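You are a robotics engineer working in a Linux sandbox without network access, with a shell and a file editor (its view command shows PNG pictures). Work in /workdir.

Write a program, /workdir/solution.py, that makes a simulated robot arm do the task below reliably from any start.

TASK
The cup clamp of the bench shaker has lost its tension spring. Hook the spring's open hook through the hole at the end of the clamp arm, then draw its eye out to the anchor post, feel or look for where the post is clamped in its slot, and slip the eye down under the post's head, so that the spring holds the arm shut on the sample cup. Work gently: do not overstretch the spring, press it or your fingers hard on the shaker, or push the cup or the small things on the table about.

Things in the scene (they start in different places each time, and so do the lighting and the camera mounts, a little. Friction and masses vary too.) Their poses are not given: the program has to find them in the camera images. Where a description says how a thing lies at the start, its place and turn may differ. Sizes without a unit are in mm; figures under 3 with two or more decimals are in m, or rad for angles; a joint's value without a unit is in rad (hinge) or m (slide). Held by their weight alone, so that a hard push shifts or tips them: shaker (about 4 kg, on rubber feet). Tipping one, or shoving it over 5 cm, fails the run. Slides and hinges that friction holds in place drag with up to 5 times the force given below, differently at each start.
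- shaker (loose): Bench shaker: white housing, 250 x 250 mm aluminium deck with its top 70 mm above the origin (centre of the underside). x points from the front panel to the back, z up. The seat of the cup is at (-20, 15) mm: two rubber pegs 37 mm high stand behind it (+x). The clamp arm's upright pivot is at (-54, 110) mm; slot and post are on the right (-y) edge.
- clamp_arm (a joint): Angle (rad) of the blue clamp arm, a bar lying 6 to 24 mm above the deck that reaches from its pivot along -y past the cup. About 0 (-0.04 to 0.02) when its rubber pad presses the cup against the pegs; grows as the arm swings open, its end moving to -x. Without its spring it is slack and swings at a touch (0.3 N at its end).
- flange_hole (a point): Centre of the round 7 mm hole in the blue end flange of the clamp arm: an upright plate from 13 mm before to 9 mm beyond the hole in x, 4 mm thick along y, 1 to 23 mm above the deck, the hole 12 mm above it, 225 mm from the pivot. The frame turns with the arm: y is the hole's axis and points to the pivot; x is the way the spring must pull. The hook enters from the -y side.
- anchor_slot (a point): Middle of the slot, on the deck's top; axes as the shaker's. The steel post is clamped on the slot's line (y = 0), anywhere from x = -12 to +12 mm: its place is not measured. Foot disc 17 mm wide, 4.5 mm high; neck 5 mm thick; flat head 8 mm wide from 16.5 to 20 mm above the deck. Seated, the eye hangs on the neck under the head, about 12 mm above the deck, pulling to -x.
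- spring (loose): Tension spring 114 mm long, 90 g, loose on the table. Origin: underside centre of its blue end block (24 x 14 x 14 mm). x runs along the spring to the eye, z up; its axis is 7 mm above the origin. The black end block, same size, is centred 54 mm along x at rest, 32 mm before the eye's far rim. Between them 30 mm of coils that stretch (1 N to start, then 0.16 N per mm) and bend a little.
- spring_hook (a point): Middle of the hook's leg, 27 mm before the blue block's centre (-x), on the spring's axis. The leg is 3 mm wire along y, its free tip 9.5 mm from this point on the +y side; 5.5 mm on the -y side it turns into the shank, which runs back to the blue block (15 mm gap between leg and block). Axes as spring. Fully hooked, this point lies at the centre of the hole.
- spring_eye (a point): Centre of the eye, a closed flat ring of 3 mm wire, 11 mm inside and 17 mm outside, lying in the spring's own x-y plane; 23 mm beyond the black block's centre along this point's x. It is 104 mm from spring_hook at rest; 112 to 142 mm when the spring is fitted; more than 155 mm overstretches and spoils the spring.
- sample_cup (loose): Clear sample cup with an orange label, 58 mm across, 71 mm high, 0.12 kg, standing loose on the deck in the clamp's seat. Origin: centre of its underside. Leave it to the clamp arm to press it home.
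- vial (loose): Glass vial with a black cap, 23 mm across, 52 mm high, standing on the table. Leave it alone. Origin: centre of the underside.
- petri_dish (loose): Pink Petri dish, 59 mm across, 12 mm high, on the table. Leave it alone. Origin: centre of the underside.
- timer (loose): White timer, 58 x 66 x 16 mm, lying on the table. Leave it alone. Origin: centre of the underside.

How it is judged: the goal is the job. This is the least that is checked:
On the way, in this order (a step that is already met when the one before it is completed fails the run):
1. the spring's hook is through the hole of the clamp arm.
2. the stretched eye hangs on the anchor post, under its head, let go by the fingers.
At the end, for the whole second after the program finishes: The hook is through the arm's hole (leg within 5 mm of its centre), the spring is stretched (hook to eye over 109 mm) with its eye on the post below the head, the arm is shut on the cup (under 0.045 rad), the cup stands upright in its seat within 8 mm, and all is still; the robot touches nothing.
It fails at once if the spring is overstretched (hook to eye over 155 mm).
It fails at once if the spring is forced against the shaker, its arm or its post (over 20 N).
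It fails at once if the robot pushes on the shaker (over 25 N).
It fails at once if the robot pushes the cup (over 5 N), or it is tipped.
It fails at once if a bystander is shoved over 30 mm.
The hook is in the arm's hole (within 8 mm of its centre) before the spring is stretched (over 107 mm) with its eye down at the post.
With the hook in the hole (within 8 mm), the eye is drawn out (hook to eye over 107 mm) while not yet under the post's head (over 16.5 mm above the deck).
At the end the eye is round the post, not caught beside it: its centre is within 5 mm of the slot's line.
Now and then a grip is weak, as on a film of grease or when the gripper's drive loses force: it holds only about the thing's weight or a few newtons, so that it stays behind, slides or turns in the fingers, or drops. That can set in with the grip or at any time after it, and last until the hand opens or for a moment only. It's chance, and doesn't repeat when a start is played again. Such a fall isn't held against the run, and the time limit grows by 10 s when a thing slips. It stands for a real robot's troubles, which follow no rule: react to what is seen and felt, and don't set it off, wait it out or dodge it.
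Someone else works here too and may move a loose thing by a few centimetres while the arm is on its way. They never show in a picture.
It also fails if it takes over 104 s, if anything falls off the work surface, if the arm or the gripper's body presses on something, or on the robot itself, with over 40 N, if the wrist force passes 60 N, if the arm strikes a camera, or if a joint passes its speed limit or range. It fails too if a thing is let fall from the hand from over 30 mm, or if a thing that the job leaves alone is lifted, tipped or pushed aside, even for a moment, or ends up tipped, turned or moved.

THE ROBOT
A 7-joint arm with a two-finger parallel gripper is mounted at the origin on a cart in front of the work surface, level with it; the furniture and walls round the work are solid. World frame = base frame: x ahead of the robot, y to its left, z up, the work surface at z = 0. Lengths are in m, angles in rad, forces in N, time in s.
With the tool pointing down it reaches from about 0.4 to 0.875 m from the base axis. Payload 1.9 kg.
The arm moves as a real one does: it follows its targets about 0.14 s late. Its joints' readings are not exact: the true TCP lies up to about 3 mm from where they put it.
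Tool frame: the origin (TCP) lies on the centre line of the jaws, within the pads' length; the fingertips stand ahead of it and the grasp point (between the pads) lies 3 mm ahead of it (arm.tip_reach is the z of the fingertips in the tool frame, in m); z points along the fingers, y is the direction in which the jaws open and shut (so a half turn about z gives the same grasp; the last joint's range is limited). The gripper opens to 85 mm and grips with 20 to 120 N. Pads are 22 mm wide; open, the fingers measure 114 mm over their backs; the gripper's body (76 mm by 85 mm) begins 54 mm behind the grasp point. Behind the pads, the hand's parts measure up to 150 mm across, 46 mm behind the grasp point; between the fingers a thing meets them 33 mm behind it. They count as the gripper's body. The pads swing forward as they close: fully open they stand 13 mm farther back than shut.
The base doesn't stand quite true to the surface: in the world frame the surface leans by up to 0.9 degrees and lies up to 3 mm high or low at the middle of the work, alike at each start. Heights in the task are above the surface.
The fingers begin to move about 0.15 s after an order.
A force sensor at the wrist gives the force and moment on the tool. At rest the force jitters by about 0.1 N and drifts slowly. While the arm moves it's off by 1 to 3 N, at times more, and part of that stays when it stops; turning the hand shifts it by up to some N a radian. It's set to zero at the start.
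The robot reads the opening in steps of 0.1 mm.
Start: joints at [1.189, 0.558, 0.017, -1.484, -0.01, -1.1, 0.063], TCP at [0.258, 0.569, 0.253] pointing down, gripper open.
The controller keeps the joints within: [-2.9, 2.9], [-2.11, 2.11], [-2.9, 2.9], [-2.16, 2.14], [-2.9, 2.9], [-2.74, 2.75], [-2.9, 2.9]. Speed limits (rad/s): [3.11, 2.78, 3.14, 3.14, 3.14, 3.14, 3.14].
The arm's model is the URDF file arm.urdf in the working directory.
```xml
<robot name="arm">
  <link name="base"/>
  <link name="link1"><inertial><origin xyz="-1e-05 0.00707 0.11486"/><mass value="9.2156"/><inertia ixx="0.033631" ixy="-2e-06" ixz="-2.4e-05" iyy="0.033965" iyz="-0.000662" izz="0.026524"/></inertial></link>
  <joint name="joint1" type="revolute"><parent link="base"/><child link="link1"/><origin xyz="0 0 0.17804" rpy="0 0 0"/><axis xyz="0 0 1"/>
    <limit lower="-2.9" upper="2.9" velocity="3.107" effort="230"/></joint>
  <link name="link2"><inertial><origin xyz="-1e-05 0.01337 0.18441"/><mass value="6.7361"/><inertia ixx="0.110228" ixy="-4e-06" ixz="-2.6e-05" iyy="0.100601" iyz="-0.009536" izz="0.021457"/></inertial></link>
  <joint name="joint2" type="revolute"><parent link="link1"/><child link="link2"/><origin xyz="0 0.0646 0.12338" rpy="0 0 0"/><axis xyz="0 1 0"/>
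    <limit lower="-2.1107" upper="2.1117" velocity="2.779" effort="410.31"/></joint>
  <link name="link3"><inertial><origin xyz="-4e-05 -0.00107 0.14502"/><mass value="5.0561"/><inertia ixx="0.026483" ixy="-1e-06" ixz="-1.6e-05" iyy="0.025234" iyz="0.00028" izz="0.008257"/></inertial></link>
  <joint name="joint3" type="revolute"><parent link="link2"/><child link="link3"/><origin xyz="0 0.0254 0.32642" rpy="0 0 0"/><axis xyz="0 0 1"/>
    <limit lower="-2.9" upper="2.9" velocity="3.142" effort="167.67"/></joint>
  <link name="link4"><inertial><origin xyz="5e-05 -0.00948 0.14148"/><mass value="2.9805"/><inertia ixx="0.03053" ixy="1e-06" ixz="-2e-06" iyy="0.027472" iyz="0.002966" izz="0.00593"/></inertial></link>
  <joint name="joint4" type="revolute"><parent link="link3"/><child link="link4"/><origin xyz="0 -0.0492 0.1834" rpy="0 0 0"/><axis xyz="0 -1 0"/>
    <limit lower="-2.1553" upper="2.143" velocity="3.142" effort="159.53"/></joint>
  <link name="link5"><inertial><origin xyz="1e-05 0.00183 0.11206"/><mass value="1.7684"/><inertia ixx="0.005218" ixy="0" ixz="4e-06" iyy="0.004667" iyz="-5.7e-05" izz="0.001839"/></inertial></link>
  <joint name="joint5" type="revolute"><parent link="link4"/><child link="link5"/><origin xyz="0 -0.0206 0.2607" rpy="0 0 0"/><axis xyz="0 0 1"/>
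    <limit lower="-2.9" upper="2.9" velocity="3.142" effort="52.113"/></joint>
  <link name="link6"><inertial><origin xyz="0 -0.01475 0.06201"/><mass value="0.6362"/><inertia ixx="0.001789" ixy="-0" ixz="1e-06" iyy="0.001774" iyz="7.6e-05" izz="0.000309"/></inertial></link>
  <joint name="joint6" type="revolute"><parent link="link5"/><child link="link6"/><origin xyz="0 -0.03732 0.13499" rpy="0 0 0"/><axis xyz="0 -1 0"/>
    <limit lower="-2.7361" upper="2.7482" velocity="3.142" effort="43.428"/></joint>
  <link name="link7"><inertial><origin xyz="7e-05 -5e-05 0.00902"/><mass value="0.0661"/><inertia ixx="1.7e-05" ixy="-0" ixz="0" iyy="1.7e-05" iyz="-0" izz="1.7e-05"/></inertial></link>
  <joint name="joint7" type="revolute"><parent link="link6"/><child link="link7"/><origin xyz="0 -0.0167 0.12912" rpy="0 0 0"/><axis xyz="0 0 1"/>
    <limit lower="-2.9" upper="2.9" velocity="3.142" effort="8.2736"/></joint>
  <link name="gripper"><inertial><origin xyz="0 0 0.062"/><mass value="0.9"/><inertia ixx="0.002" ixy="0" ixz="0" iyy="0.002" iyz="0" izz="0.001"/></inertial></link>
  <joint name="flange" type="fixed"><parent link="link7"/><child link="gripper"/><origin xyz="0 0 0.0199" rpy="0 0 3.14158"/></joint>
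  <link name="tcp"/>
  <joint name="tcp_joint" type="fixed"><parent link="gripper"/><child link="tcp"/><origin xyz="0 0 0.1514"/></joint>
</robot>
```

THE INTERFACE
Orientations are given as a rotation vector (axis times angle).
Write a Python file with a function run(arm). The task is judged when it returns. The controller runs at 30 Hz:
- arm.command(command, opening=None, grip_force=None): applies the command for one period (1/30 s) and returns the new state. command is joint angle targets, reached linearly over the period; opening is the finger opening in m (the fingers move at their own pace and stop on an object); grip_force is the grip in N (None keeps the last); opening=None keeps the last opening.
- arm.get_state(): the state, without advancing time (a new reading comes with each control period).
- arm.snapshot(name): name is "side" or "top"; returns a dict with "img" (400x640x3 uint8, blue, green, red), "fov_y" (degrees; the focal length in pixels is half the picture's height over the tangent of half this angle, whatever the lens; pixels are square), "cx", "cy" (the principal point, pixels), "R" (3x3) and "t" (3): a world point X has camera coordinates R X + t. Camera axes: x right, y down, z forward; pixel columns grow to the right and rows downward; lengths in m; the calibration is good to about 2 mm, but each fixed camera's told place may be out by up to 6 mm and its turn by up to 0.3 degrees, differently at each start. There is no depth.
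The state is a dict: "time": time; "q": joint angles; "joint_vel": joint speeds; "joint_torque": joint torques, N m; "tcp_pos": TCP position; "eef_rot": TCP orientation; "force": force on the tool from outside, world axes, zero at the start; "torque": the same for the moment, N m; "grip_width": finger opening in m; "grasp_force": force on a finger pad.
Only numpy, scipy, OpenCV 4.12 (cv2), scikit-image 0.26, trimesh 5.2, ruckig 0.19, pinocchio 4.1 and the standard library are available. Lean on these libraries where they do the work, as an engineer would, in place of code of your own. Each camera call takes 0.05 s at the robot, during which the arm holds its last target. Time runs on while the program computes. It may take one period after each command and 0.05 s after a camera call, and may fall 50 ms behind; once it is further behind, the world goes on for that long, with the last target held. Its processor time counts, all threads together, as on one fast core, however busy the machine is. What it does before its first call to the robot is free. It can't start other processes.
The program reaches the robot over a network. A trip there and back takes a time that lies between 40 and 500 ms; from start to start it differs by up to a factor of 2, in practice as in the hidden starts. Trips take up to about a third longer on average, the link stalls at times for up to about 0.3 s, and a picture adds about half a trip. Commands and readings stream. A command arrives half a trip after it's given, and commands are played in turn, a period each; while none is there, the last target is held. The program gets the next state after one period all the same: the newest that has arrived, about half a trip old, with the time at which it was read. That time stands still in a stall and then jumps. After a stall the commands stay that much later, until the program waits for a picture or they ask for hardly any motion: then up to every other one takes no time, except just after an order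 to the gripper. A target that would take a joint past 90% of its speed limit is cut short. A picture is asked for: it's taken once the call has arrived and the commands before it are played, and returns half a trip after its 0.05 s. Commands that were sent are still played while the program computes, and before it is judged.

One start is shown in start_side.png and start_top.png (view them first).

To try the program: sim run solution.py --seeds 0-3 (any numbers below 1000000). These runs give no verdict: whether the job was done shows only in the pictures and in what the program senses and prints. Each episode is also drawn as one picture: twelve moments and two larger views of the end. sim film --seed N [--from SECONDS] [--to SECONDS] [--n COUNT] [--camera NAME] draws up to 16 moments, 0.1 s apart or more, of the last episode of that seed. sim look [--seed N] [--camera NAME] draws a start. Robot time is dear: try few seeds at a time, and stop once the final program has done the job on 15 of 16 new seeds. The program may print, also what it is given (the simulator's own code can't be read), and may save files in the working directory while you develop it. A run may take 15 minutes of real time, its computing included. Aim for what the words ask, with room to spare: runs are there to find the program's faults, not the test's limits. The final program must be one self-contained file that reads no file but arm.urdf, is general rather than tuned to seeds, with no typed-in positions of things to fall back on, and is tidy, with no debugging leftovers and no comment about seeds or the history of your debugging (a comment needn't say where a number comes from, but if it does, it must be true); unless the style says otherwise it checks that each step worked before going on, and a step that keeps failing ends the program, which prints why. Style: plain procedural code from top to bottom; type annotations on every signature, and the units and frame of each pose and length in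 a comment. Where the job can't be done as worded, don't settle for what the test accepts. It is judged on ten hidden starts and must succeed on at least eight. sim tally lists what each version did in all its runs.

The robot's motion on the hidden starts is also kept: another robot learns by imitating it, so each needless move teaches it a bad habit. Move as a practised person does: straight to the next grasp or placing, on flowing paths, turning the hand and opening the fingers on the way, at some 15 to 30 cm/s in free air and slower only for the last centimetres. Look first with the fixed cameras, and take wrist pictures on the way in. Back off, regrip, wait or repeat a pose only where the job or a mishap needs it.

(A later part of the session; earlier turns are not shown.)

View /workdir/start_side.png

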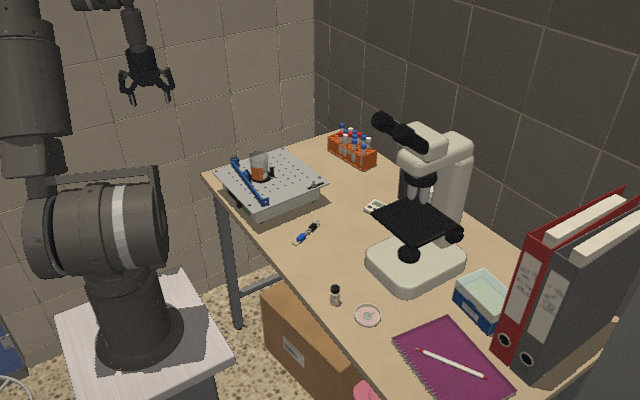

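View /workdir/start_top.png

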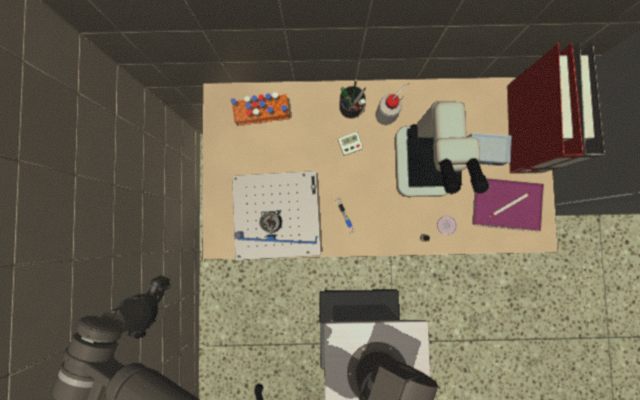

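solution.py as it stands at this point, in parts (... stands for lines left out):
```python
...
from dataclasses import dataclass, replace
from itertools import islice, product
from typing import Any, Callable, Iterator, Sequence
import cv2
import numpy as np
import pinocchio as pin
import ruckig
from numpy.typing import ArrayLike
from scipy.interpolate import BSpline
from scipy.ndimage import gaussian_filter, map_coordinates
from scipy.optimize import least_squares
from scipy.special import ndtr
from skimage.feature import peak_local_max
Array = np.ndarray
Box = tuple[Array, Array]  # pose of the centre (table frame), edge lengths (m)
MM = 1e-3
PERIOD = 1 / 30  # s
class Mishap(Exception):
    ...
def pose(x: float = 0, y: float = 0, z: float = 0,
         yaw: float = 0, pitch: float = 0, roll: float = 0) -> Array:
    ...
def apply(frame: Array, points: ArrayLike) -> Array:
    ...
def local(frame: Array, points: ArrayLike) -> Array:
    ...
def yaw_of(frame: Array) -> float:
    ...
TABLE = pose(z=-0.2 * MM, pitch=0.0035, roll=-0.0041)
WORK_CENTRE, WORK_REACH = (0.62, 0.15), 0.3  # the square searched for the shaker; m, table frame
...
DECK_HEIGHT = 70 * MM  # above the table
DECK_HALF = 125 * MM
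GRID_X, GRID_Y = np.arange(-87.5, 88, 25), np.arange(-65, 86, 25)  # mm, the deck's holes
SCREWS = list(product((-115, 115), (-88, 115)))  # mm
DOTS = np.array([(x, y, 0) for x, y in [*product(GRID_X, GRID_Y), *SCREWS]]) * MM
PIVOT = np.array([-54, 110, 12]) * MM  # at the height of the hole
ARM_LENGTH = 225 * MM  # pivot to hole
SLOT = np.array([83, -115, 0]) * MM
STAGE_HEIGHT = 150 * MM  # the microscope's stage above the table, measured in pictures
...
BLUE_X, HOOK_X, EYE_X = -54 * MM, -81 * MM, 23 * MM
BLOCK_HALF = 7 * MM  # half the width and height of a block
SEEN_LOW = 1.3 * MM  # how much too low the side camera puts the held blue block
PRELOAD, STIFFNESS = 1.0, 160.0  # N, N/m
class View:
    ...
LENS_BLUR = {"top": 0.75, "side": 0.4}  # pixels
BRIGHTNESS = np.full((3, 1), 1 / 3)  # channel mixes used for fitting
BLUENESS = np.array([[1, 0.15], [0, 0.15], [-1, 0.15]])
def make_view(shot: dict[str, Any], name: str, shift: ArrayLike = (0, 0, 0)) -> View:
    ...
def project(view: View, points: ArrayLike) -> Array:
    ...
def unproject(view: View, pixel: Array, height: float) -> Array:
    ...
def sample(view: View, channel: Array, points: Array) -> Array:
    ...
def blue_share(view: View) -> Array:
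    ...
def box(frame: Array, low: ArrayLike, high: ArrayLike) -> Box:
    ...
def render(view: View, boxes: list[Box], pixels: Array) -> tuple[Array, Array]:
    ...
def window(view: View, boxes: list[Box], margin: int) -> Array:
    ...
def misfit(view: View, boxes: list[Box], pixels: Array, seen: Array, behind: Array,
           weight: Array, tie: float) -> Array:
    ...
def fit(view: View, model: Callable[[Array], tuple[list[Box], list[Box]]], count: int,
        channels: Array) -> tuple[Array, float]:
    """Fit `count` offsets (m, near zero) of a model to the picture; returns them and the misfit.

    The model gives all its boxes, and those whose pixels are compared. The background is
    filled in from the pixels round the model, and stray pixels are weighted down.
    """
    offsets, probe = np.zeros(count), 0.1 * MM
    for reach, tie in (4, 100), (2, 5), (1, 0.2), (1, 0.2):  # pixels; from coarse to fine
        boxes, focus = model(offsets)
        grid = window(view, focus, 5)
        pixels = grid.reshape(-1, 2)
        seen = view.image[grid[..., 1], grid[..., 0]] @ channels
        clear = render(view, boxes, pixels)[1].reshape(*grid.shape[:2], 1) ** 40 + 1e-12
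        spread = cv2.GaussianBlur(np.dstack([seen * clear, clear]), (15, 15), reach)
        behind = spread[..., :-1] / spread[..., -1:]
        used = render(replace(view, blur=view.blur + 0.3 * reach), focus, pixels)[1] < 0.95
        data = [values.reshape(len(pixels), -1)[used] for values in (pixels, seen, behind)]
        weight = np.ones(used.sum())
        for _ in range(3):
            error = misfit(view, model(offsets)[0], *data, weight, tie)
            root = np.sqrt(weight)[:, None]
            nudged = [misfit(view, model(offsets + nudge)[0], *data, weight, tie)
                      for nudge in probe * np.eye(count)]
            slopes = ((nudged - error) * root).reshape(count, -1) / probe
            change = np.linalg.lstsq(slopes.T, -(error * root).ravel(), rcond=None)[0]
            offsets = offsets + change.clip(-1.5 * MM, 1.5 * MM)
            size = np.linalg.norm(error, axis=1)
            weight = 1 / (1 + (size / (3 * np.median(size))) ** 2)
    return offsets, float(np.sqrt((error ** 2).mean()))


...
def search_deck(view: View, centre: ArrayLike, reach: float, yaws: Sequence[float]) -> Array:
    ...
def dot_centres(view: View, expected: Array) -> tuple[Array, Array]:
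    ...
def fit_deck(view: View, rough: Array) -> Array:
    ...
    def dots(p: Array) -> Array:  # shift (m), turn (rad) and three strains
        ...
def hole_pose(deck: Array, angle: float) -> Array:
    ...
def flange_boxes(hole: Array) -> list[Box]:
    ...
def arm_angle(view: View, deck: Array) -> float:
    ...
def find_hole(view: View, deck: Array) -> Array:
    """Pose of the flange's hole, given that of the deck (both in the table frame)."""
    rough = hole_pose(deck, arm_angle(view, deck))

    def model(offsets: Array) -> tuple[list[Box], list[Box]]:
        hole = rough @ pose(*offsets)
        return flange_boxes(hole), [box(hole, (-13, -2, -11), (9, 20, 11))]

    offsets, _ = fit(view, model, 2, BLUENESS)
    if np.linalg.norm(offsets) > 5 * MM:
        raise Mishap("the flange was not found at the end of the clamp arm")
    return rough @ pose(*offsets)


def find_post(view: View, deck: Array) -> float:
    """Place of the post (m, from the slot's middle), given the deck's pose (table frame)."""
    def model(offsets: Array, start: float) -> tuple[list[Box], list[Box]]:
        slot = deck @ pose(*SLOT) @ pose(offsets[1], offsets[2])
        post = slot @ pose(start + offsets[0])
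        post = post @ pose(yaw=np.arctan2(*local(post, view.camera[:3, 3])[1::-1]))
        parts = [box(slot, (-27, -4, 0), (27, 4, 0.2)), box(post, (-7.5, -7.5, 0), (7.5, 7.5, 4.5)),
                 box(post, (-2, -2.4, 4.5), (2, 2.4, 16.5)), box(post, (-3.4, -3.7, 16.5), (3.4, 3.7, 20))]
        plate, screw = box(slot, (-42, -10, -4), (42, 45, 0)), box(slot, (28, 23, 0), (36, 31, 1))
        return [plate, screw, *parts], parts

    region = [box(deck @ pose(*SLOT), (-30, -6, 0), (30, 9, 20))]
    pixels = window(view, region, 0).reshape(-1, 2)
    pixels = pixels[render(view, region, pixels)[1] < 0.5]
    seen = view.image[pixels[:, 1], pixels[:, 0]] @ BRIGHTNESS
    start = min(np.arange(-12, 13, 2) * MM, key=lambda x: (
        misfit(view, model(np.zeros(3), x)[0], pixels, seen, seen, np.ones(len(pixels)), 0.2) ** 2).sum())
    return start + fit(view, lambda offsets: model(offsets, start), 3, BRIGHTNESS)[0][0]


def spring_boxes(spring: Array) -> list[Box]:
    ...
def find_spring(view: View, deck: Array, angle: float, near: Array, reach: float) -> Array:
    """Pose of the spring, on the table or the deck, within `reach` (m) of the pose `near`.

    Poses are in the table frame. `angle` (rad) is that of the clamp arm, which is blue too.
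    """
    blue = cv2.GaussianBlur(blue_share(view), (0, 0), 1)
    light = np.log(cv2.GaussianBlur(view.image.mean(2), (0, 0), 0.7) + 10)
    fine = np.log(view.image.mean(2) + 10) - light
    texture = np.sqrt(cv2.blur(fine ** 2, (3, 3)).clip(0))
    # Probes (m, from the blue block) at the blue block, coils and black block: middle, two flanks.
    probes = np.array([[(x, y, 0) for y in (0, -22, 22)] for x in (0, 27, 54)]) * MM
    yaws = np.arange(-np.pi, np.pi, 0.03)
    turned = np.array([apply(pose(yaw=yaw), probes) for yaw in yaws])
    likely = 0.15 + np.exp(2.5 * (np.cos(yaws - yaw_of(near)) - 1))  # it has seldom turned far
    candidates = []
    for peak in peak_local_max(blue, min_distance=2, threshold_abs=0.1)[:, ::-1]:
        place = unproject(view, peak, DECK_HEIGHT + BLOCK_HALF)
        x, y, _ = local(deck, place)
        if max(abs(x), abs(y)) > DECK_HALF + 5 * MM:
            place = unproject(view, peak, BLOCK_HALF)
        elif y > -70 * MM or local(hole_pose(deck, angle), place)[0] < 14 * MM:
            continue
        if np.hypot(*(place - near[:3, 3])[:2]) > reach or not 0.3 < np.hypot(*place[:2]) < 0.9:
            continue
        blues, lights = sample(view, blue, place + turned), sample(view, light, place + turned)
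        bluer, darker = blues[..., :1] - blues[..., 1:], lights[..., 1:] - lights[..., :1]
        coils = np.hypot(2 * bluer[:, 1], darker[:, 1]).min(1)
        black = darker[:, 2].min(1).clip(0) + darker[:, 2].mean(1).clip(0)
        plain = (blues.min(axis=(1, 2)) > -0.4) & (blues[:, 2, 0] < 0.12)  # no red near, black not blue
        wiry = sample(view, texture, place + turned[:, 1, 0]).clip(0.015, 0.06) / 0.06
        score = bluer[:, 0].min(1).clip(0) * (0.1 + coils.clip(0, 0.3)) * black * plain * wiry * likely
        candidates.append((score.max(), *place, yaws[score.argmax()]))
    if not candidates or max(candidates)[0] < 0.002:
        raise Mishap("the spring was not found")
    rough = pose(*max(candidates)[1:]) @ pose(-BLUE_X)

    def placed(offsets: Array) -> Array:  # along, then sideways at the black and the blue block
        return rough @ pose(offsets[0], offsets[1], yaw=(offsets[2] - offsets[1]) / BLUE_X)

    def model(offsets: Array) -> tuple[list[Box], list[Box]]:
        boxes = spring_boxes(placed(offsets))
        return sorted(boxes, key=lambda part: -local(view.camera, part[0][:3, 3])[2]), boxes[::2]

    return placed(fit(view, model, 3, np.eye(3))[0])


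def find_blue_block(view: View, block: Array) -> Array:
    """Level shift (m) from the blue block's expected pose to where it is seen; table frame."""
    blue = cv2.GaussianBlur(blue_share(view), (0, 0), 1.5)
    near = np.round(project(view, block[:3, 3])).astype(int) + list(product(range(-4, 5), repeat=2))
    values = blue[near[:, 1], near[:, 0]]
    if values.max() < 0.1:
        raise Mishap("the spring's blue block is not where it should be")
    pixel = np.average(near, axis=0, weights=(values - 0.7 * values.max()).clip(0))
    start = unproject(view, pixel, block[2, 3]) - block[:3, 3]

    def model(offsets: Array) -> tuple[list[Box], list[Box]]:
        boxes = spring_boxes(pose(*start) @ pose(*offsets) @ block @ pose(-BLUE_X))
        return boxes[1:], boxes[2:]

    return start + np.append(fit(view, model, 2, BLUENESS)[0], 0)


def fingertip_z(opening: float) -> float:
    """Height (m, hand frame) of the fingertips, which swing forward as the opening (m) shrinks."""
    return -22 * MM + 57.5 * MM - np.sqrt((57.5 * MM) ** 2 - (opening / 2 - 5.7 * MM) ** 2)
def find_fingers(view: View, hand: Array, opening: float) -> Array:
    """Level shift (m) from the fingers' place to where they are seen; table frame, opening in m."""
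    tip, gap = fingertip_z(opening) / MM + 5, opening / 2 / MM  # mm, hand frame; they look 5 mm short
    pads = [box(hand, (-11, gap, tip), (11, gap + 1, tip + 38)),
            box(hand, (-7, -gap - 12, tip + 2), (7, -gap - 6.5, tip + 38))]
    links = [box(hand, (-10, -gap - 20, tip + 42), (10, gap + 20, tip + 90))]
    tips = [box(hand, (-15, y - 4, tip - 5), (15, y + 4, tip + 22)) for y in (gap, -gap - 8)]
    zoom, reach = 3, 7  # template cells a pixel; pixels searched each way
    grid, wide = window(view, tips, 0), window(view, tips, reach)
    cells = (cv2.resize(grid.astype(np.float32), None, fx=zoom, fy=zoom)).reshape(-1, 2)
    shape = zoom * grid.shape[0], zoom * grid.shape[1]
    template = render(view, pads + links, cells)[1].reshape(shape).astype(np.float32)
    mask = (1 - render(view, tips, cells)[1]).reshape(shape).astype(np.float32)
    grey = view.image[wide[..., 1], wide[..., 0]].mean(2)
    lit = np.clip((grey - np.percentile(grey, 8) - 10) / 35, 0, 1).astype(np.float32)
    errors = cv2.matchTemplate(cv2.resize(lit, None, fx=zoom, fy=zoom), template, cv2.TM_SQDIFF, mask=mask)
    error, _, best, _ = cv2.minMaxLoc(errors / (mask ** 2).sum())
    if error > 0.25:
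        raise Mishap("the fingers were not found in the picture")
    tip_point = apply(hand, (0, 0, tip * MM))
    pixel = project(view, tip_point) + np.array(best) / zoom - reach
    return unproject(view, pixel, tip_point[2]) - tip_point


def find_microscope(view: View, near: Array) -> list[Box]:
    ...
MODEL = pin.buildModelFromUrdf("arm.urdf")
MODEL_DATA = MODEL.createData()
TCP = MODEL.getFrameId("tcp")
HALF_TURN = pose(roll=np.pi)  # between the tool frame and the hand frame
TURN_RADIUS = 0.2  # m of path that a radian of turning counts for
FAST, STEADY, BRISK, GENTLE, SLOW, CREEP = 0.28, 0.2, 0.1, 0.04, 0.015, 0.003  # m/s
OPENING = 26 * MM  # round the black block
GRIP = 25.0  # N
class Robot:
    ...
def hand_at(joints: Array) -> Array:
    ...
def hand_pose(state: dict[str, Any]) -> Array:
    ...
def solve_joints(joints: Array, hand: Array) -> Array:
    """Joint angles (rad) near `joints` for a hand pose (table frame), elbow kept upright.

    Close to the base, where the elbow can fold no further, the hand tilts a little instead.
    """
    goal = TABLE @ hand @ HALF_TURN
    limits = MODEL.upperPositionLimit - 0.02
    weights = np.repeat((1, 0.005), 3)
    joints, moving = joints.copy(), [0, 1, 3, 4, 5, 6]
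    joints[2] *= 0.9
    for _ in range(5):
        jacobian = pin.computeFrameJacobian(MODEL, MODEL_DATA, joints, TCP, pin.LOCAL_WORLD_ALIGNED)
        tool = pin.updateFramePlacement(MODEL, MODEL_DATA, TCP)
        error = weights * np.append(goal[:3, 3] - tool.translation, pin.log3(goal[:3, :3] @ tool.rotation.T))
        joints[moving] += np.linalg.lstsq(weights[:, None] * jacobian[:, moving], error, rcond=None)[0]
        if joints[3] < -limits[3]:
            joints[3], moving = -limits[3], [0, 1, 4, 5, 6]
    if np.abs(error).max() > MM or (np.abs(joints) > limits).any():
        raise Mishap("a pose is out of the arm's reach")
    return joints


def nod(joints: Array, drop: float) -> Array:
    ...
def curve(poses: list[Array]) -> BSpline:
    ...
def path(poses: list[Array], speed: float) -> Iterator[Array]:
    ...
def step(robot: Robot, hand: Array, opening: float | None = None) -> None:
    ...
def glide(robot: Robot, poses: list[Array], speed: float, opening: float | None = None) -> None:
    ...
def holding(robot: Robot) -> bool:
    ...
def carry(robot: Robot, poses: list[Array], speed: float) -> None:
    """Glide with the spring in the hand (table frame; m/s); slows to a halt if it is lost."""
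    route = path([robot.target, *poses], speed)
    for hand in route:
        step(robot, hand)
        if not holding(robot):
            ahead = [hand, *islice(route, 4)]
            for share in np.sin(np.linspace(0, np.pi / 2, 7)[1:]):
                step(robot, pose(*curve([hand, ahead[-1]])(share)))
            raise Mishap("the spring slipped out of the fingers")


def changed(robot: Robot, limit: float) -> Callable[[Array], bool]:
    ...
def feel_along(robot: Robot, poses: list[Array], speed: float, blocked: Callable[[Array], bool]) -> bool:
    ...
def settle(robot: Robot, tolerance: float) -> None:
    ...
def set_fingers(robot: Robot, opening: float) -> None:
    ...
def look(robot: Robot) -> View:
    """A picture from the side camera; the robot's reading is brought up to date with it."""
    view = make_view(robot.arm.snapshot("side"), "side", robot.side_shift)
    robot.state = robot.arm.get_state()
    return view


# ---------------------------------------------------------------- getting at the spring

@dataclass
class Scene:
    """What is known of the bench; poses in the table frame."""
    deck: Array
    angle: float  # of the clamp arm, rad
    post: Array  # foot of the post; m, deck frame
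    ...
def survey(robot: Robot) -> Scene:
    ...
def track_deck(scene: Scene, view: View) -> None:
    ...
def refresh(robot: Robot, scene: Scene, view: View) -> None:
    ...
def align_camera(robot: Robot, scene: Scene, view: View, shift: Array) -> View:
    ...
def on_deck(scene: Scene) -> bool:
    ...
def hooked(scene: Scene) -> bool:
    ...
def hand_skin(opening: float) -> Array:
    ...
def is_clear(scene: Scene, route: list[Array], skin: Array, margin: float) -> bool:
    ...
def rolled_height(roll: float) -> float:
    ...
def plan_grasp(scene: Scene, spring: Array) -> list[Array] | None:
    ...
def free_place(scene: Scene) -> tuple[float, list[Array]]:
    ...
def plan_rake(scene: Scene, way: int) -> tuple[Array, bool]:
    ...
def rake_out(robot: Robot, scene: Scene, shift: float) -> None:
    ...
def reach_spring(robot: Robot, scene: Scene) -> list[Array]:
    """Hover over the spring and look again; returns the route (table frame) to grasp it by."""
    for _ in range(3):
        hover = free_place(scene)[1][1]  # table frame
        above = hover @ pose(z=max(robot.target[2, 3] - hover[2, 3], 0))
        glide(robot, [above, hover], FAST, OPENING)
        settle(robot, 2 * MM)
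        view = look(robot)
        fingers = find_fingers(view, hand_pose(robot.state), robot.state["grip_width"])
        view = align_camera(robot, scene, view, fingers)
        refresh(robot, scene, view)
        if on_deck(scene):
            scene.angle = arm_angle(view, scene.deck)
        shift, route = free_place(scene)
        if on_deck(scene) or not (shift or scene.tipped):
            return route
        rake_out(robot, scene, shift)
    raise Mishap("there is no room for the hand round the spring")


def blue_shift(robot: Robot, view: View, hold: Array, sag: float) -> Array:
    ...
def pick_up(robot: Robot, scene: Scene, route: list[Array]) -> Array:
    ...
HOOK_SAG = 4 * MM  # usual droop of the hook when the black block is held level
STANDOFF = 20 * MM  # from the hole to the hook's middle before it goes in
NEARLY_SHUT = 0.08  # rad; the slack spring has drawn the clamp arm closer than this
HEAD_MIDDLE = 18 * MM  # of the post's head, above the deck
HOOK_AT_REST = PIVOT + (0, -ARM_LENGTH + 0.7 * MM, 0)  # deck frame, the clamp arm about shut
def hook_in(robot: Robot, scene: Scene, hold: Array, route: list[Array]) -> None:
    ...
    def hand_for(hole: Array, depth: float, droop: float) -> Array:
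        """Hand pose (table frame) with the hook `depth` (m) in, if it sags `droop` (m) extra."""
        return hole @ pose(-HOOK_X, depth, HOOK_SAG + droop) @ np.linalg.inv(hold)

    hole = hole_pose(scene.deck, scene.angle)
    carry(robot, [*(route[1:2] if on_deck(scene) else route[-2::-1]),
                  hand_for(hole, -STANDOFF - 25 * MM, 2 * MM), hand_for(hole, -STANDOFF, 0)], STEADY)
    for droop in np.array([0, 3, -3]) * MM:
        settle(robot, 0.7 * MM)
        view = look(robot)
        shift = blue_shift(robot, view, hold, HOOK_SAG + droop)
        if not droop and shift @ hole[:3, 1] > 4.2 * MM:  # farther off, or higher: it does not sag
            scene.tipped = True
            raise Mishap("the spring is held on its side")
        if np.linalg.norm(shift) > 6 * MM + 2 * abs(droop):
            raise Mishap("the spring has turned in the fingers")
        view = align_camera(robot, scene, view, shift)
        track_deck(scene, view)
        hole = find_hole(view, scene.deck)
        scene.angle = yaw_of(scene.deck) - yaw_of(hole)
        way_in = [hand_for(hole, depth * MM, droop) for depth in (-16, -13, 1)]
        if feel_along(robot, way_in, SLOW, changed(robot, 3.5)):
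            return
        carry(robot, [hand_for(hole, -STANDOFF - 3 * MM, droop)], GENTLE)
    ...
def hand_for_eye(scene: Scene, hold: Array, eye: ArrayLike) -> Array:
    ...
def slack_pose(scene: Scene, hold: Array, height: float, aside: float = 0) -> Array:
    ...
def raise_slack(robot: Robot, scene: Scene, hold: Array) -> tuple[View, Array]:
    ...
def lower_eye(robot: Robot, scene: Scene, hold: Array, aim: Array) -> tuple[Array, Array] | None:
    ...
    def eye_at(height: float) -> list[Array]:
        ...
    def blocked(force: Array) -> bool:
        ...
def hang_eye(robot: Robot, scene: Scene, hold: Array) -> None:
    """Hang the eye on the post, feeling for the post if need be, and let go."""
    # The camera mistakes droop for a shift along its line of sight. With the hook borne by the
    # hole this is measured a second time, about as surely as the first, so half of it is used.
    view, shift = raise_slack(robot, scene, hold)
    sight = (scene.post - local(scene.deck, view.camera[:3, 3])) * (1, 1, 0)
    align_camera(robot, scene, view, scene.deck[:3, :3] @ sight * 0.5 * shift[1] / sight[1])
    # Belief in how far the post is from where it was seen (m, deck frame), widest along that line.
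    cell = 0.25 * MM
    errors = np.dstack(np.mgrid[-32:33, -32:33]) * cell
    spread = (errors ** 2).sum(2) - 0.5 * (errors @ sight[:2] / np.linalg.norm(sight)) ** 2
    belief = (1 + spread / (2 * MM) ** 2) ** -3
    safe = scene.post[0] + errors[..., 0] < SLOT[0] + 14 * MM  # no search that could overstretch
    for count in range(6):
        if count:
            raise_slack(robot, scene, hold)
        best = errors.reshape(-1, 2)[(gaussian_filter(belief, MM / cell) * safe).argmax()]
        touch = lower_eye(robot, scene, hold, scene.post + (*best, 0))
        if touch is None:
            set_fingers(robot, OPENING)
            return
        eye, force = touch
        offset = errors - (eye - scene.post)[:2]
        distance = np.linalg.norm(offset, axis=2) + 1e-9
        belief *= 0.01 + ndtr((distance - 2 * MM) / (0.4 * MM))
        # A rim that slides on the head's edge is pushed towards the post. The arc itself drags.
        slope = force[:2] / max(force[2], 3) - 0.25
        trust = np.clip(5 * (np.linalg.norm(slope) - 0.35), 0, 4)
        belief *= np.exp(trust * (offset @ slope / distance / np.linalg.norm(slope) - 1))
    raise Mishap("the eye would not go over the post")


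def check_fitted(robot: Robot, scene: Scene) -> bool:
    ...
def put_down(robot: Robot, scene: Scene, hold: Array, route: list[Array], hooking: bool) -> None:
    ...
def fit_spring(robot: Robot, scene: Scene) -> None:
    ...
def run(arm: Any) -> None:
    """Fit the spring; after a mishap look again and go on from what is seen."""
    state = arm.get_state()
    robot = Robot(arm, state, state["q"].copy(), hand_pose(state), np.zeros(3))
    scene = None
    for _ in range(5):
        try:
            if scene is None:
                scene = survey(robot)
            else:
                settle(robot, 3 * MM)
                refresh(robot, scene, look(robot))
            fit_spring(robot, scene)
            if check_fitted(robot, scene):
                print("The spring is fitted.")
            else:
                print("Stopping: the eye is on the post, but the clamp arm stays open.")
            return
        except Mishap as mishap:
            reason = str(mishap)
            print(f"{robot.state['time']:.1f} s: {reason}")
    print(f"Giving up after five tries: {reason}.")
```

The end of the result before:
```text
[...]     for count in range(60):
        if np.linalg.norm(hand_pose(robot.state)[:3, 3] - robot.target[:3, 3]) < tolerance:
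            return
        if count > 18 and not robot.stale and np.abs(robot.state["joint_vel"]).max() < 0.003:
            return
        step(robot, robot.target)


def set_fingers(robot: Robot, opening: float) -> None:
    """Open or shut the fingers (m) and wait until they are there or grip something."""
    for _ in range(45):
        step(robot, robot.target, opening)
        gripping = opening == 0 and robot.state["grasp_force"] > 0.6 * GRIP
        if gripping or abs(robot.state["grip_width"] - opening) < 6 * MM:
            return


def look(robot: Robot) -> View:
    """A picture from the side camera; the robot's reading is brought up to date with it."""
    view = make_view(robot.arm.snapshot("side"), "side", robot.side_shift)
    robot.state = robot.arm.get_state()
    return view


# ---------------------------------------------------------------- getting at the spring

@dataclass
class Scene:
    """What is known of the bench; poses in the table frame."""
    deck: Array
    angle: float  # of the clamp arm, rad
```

```bash
cd /workdir && python - <<'E'
s=open('solution.py').read()
def rep(a,b):
    global s
    assert s.count(a)==1,(s.count(a),a)
    s=s.replace(a,b)
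rep('''channels: Array) -> tuple[Array, float]:
    """Fit `count` offsets (m, near zero) of a model to the picture; returns them and the misfit.''','''channels: Array) -> Array:
    """The `count` offsets (m, near zero, in the model's own axes) that fit a model to the picture.''')
rep("    return offsets, float(np.sqrt((error ** 2).mean()))","    return offsets")
rep("offsets, _ = fit(view","offsets = fit(view")
rep("3, BRIGHTNESS)[0][0]","3, BRIGHTNESS)[0]")
rep("np.eye(3))[0])","np.eye(3)))")
rep("fit(view, model, 2, BLUENESS)[0], 0)","fit(view, model, 2, BLUENESS), 0)")
rep('''        parts = [box(slot, (-27, -4, 0), (27, 4, 0.2)), box(post, (-7.5, -7.5, 0), (7.5, 7.5, 4.5)),
                 box(post, (-2, -2.4, 4.5), (2, 2.4, 16.5)), box(post, (-3.4, -3.7, 16.5), (3.4, 3.7, 20))]
''','''        parts = [box(slot, (-27, -4, 0), (27, 4, 0.2)),
                 box(post, (-7.5, -7.5, 0), (7.5, 7.5, 4.5)),  # foot
                 box(post, (-2, -2.4, 4.5), (2, 2.4, 16.5)),  # neck
                 box(post, (-3.4, -3.7, 16.5), (3.4, 3.7, 20))]  # head
''')
rep('''    lit = np.clip((grey - np.percentile(grey, 8) - 10) / 35, 0, 1).astype(np.float32)
    errors = cv2.matchTemplate(cv2.resize(lit, None, fx=zoom, fy=zoom), template, cv2.TM_SQDIFF, mask=mask)
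''','''    lit = np.clip((grey - np.percentile(grey, 8) - 10) / 35, 0, 1).astype(np.float32)
    lit = cv2.resize(lit, None, fx=zoom, fy=zoom)
    errors = cv2.matchTemplate(lit, template, cv2.TM_SQDIFF, mask=mask)
''')
rep('''        error = weights * np.append(goal[:3, 3] - tool.translation, pin.log3(goal[:3, :3] @ tool.rotation.T))
''','''        turn = pin.log3(goal[:3, :3] @ tool.rotation.T)
        error = weights * np.append(goal[:3, 3] - tool.translation, turn)
''')
rep("    goal = TABLE @ hand @ HALF_TURN\n","    goal = TABLE @ hand @ HALF_TURN  # of the tool, world frame\n")
rep("    joints[2] *= 0.9\n","    joints[2] *= 0.9  # the spare joint eases to zero\n")
rep('''    route = path([robot.target, *poses], speed)
    for hand in route:''','''    hands = path([robot.target, *poses], speed)
    for hand in hands:''')
rep("islice(route, 4)","islice(hands, 4)")
rep("def placed(offsets: Array) -> Array:  # along, then sideways at the black and the blue block","def placed(offsets: Array) -> Array:  # m: along, then sideways at the black and the blue block")
rep('''        elif y > -70 * MM or local(hole_pose(deck, angle), place)[0] < 14 * MM:
''','''        elif y > -70 * MM or local(hole_pose(deck, angle), place)[0] < 14 * MM:  # the clamp arm
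''')
rep('''# ---------------------------------------------------------------- getting at the spring
''','''def tell(robot: Robot, news: str) -> None:
    """Print a line with the robot's time (s)."""
    print(f"{robot.state['time']:.1f} s: {news}")


# ---------------------------------------------------------------- getting at the spring
''')
rep('''            print(f"{robot.state['time']:.1f} s: {reason}")
    print(f"Giving up after five tries: {reason}.")''','''            tell(robot, reason)
    tell(robot, f"giving up after five tries: {reason}")''')
rep('print("The spring is fitted.")','tell(robot, "the spring is fitted")')
rep('print("Stopping: the eye is on the post, but the clamp arm stays open.")','tell(robot, "stopping: the eye is on the post, but the clamp arm stays open")')
rep("        rake_out(robot, scene, shift)\n","        tell(robot, \"the spring cannot be grasped as it lies; raking it\")\n        rake_out(robot, scene, shift)\n")
rep("        carry(robot, [hand_for(hole, -STANDOFF - 3","        tell(robot, \"the hook met the flange\")\n        carry(robot, [hand_for(hole, -STANDOFF - 3")
rep("        eye, force = touch\n","        tell(robot, \"the eye met the post's head\")\n        eye, force = touch\n")
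open('solution.py','w').write(s)
E
sim run solution.py --seeds 28-35 | grep -v drawn
```

```text
seed 28: ran (32.48 s, 0.64 s of it while the program computed)
  peaks (forces smoothed over 0.04 s; joint_speed as a share of its limit): {'wrist_N': 5.91, 'joint_speed': 0.44}
  printed:
    5.1 s: the spring cannot be grasped as it lies; raking it
    31.1 s: the spring is fitted
seed 29: ran (27.42 s, 0.72 s of it while the program computed)
  peaks (forces smoothed over 0.04 s; joint_speed as a share of its limit): {'wrist_N': 8.03, 'joint_speed': 0.16}
  printed:
    17.3 s: the eye met the post's head
    26.0 s: the spring is fitted
seed 30: ran (23.3 s, 0.53 s of it while the program computed)
  peaks (forces smoothed over 0.04 s; joint_speed as a share of its limit): {'wrist_N': 10.99, 'joint_speed': 0.17}
  printed:
    21.9 s: the spring is fitted
seed 31: ran (22.7 s, 0.69 s of it while the program computed)
  peaks (forces smoothed over 0.04 s; joint_speed as a share of its limit): {'wrist_N': 8.24, 'joint_speed': 0.27}; upsets: ['spring was moved 18 mm at 3.4 s']
  printed:
    21.2 s: the spring is fitted
seed 32: ran (31.02 s, 0.53 s of it while the program computed)
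  peaks (forces smoothed over 0.04 s; joint_speed as a share of its limit): {'wrist_N': 12.12, 'joint_speed': 0.16}
  printed:
    19.3 s: the eye met the post's head
    29.6 s: the spring is fitted
seed 33: ran (24.07 s, 0.52 s of it while the program computed)
  peaks (forces smoothed over 0.04 s; joint_speed as a share of its limit): {'wrist_N': 15.16, 'joint_speed': 0.16}; upsets: ['spring was moved 18 mm at 3.7 s']
  printed:
    22.7 s: the spring is fitted
seed 34: ran (23.29 s, 0.57 s of it while the program computed)
  peaks (forces smoothed over 0.04 s; joint_speed as a share of its limit): {'wrist_N': 8.8, 'joint_speed': 0.19}
  printed:
    21.9 s: the spring is fitted
seed 35: ran (28.85 s, 0.57 s of it while the program computed)
  peaks (forces smoothed over 0.04 s; joint_speed as a share of its limit): {'wrist_N': 9.65, 'joint_speed': 0.15}; upsets: ['spring was moved 22 mm at 3.1 s']
  printed:
    18.8 s: the eye met the post's head
    27.4 s: the spring is fitted
8 run
```

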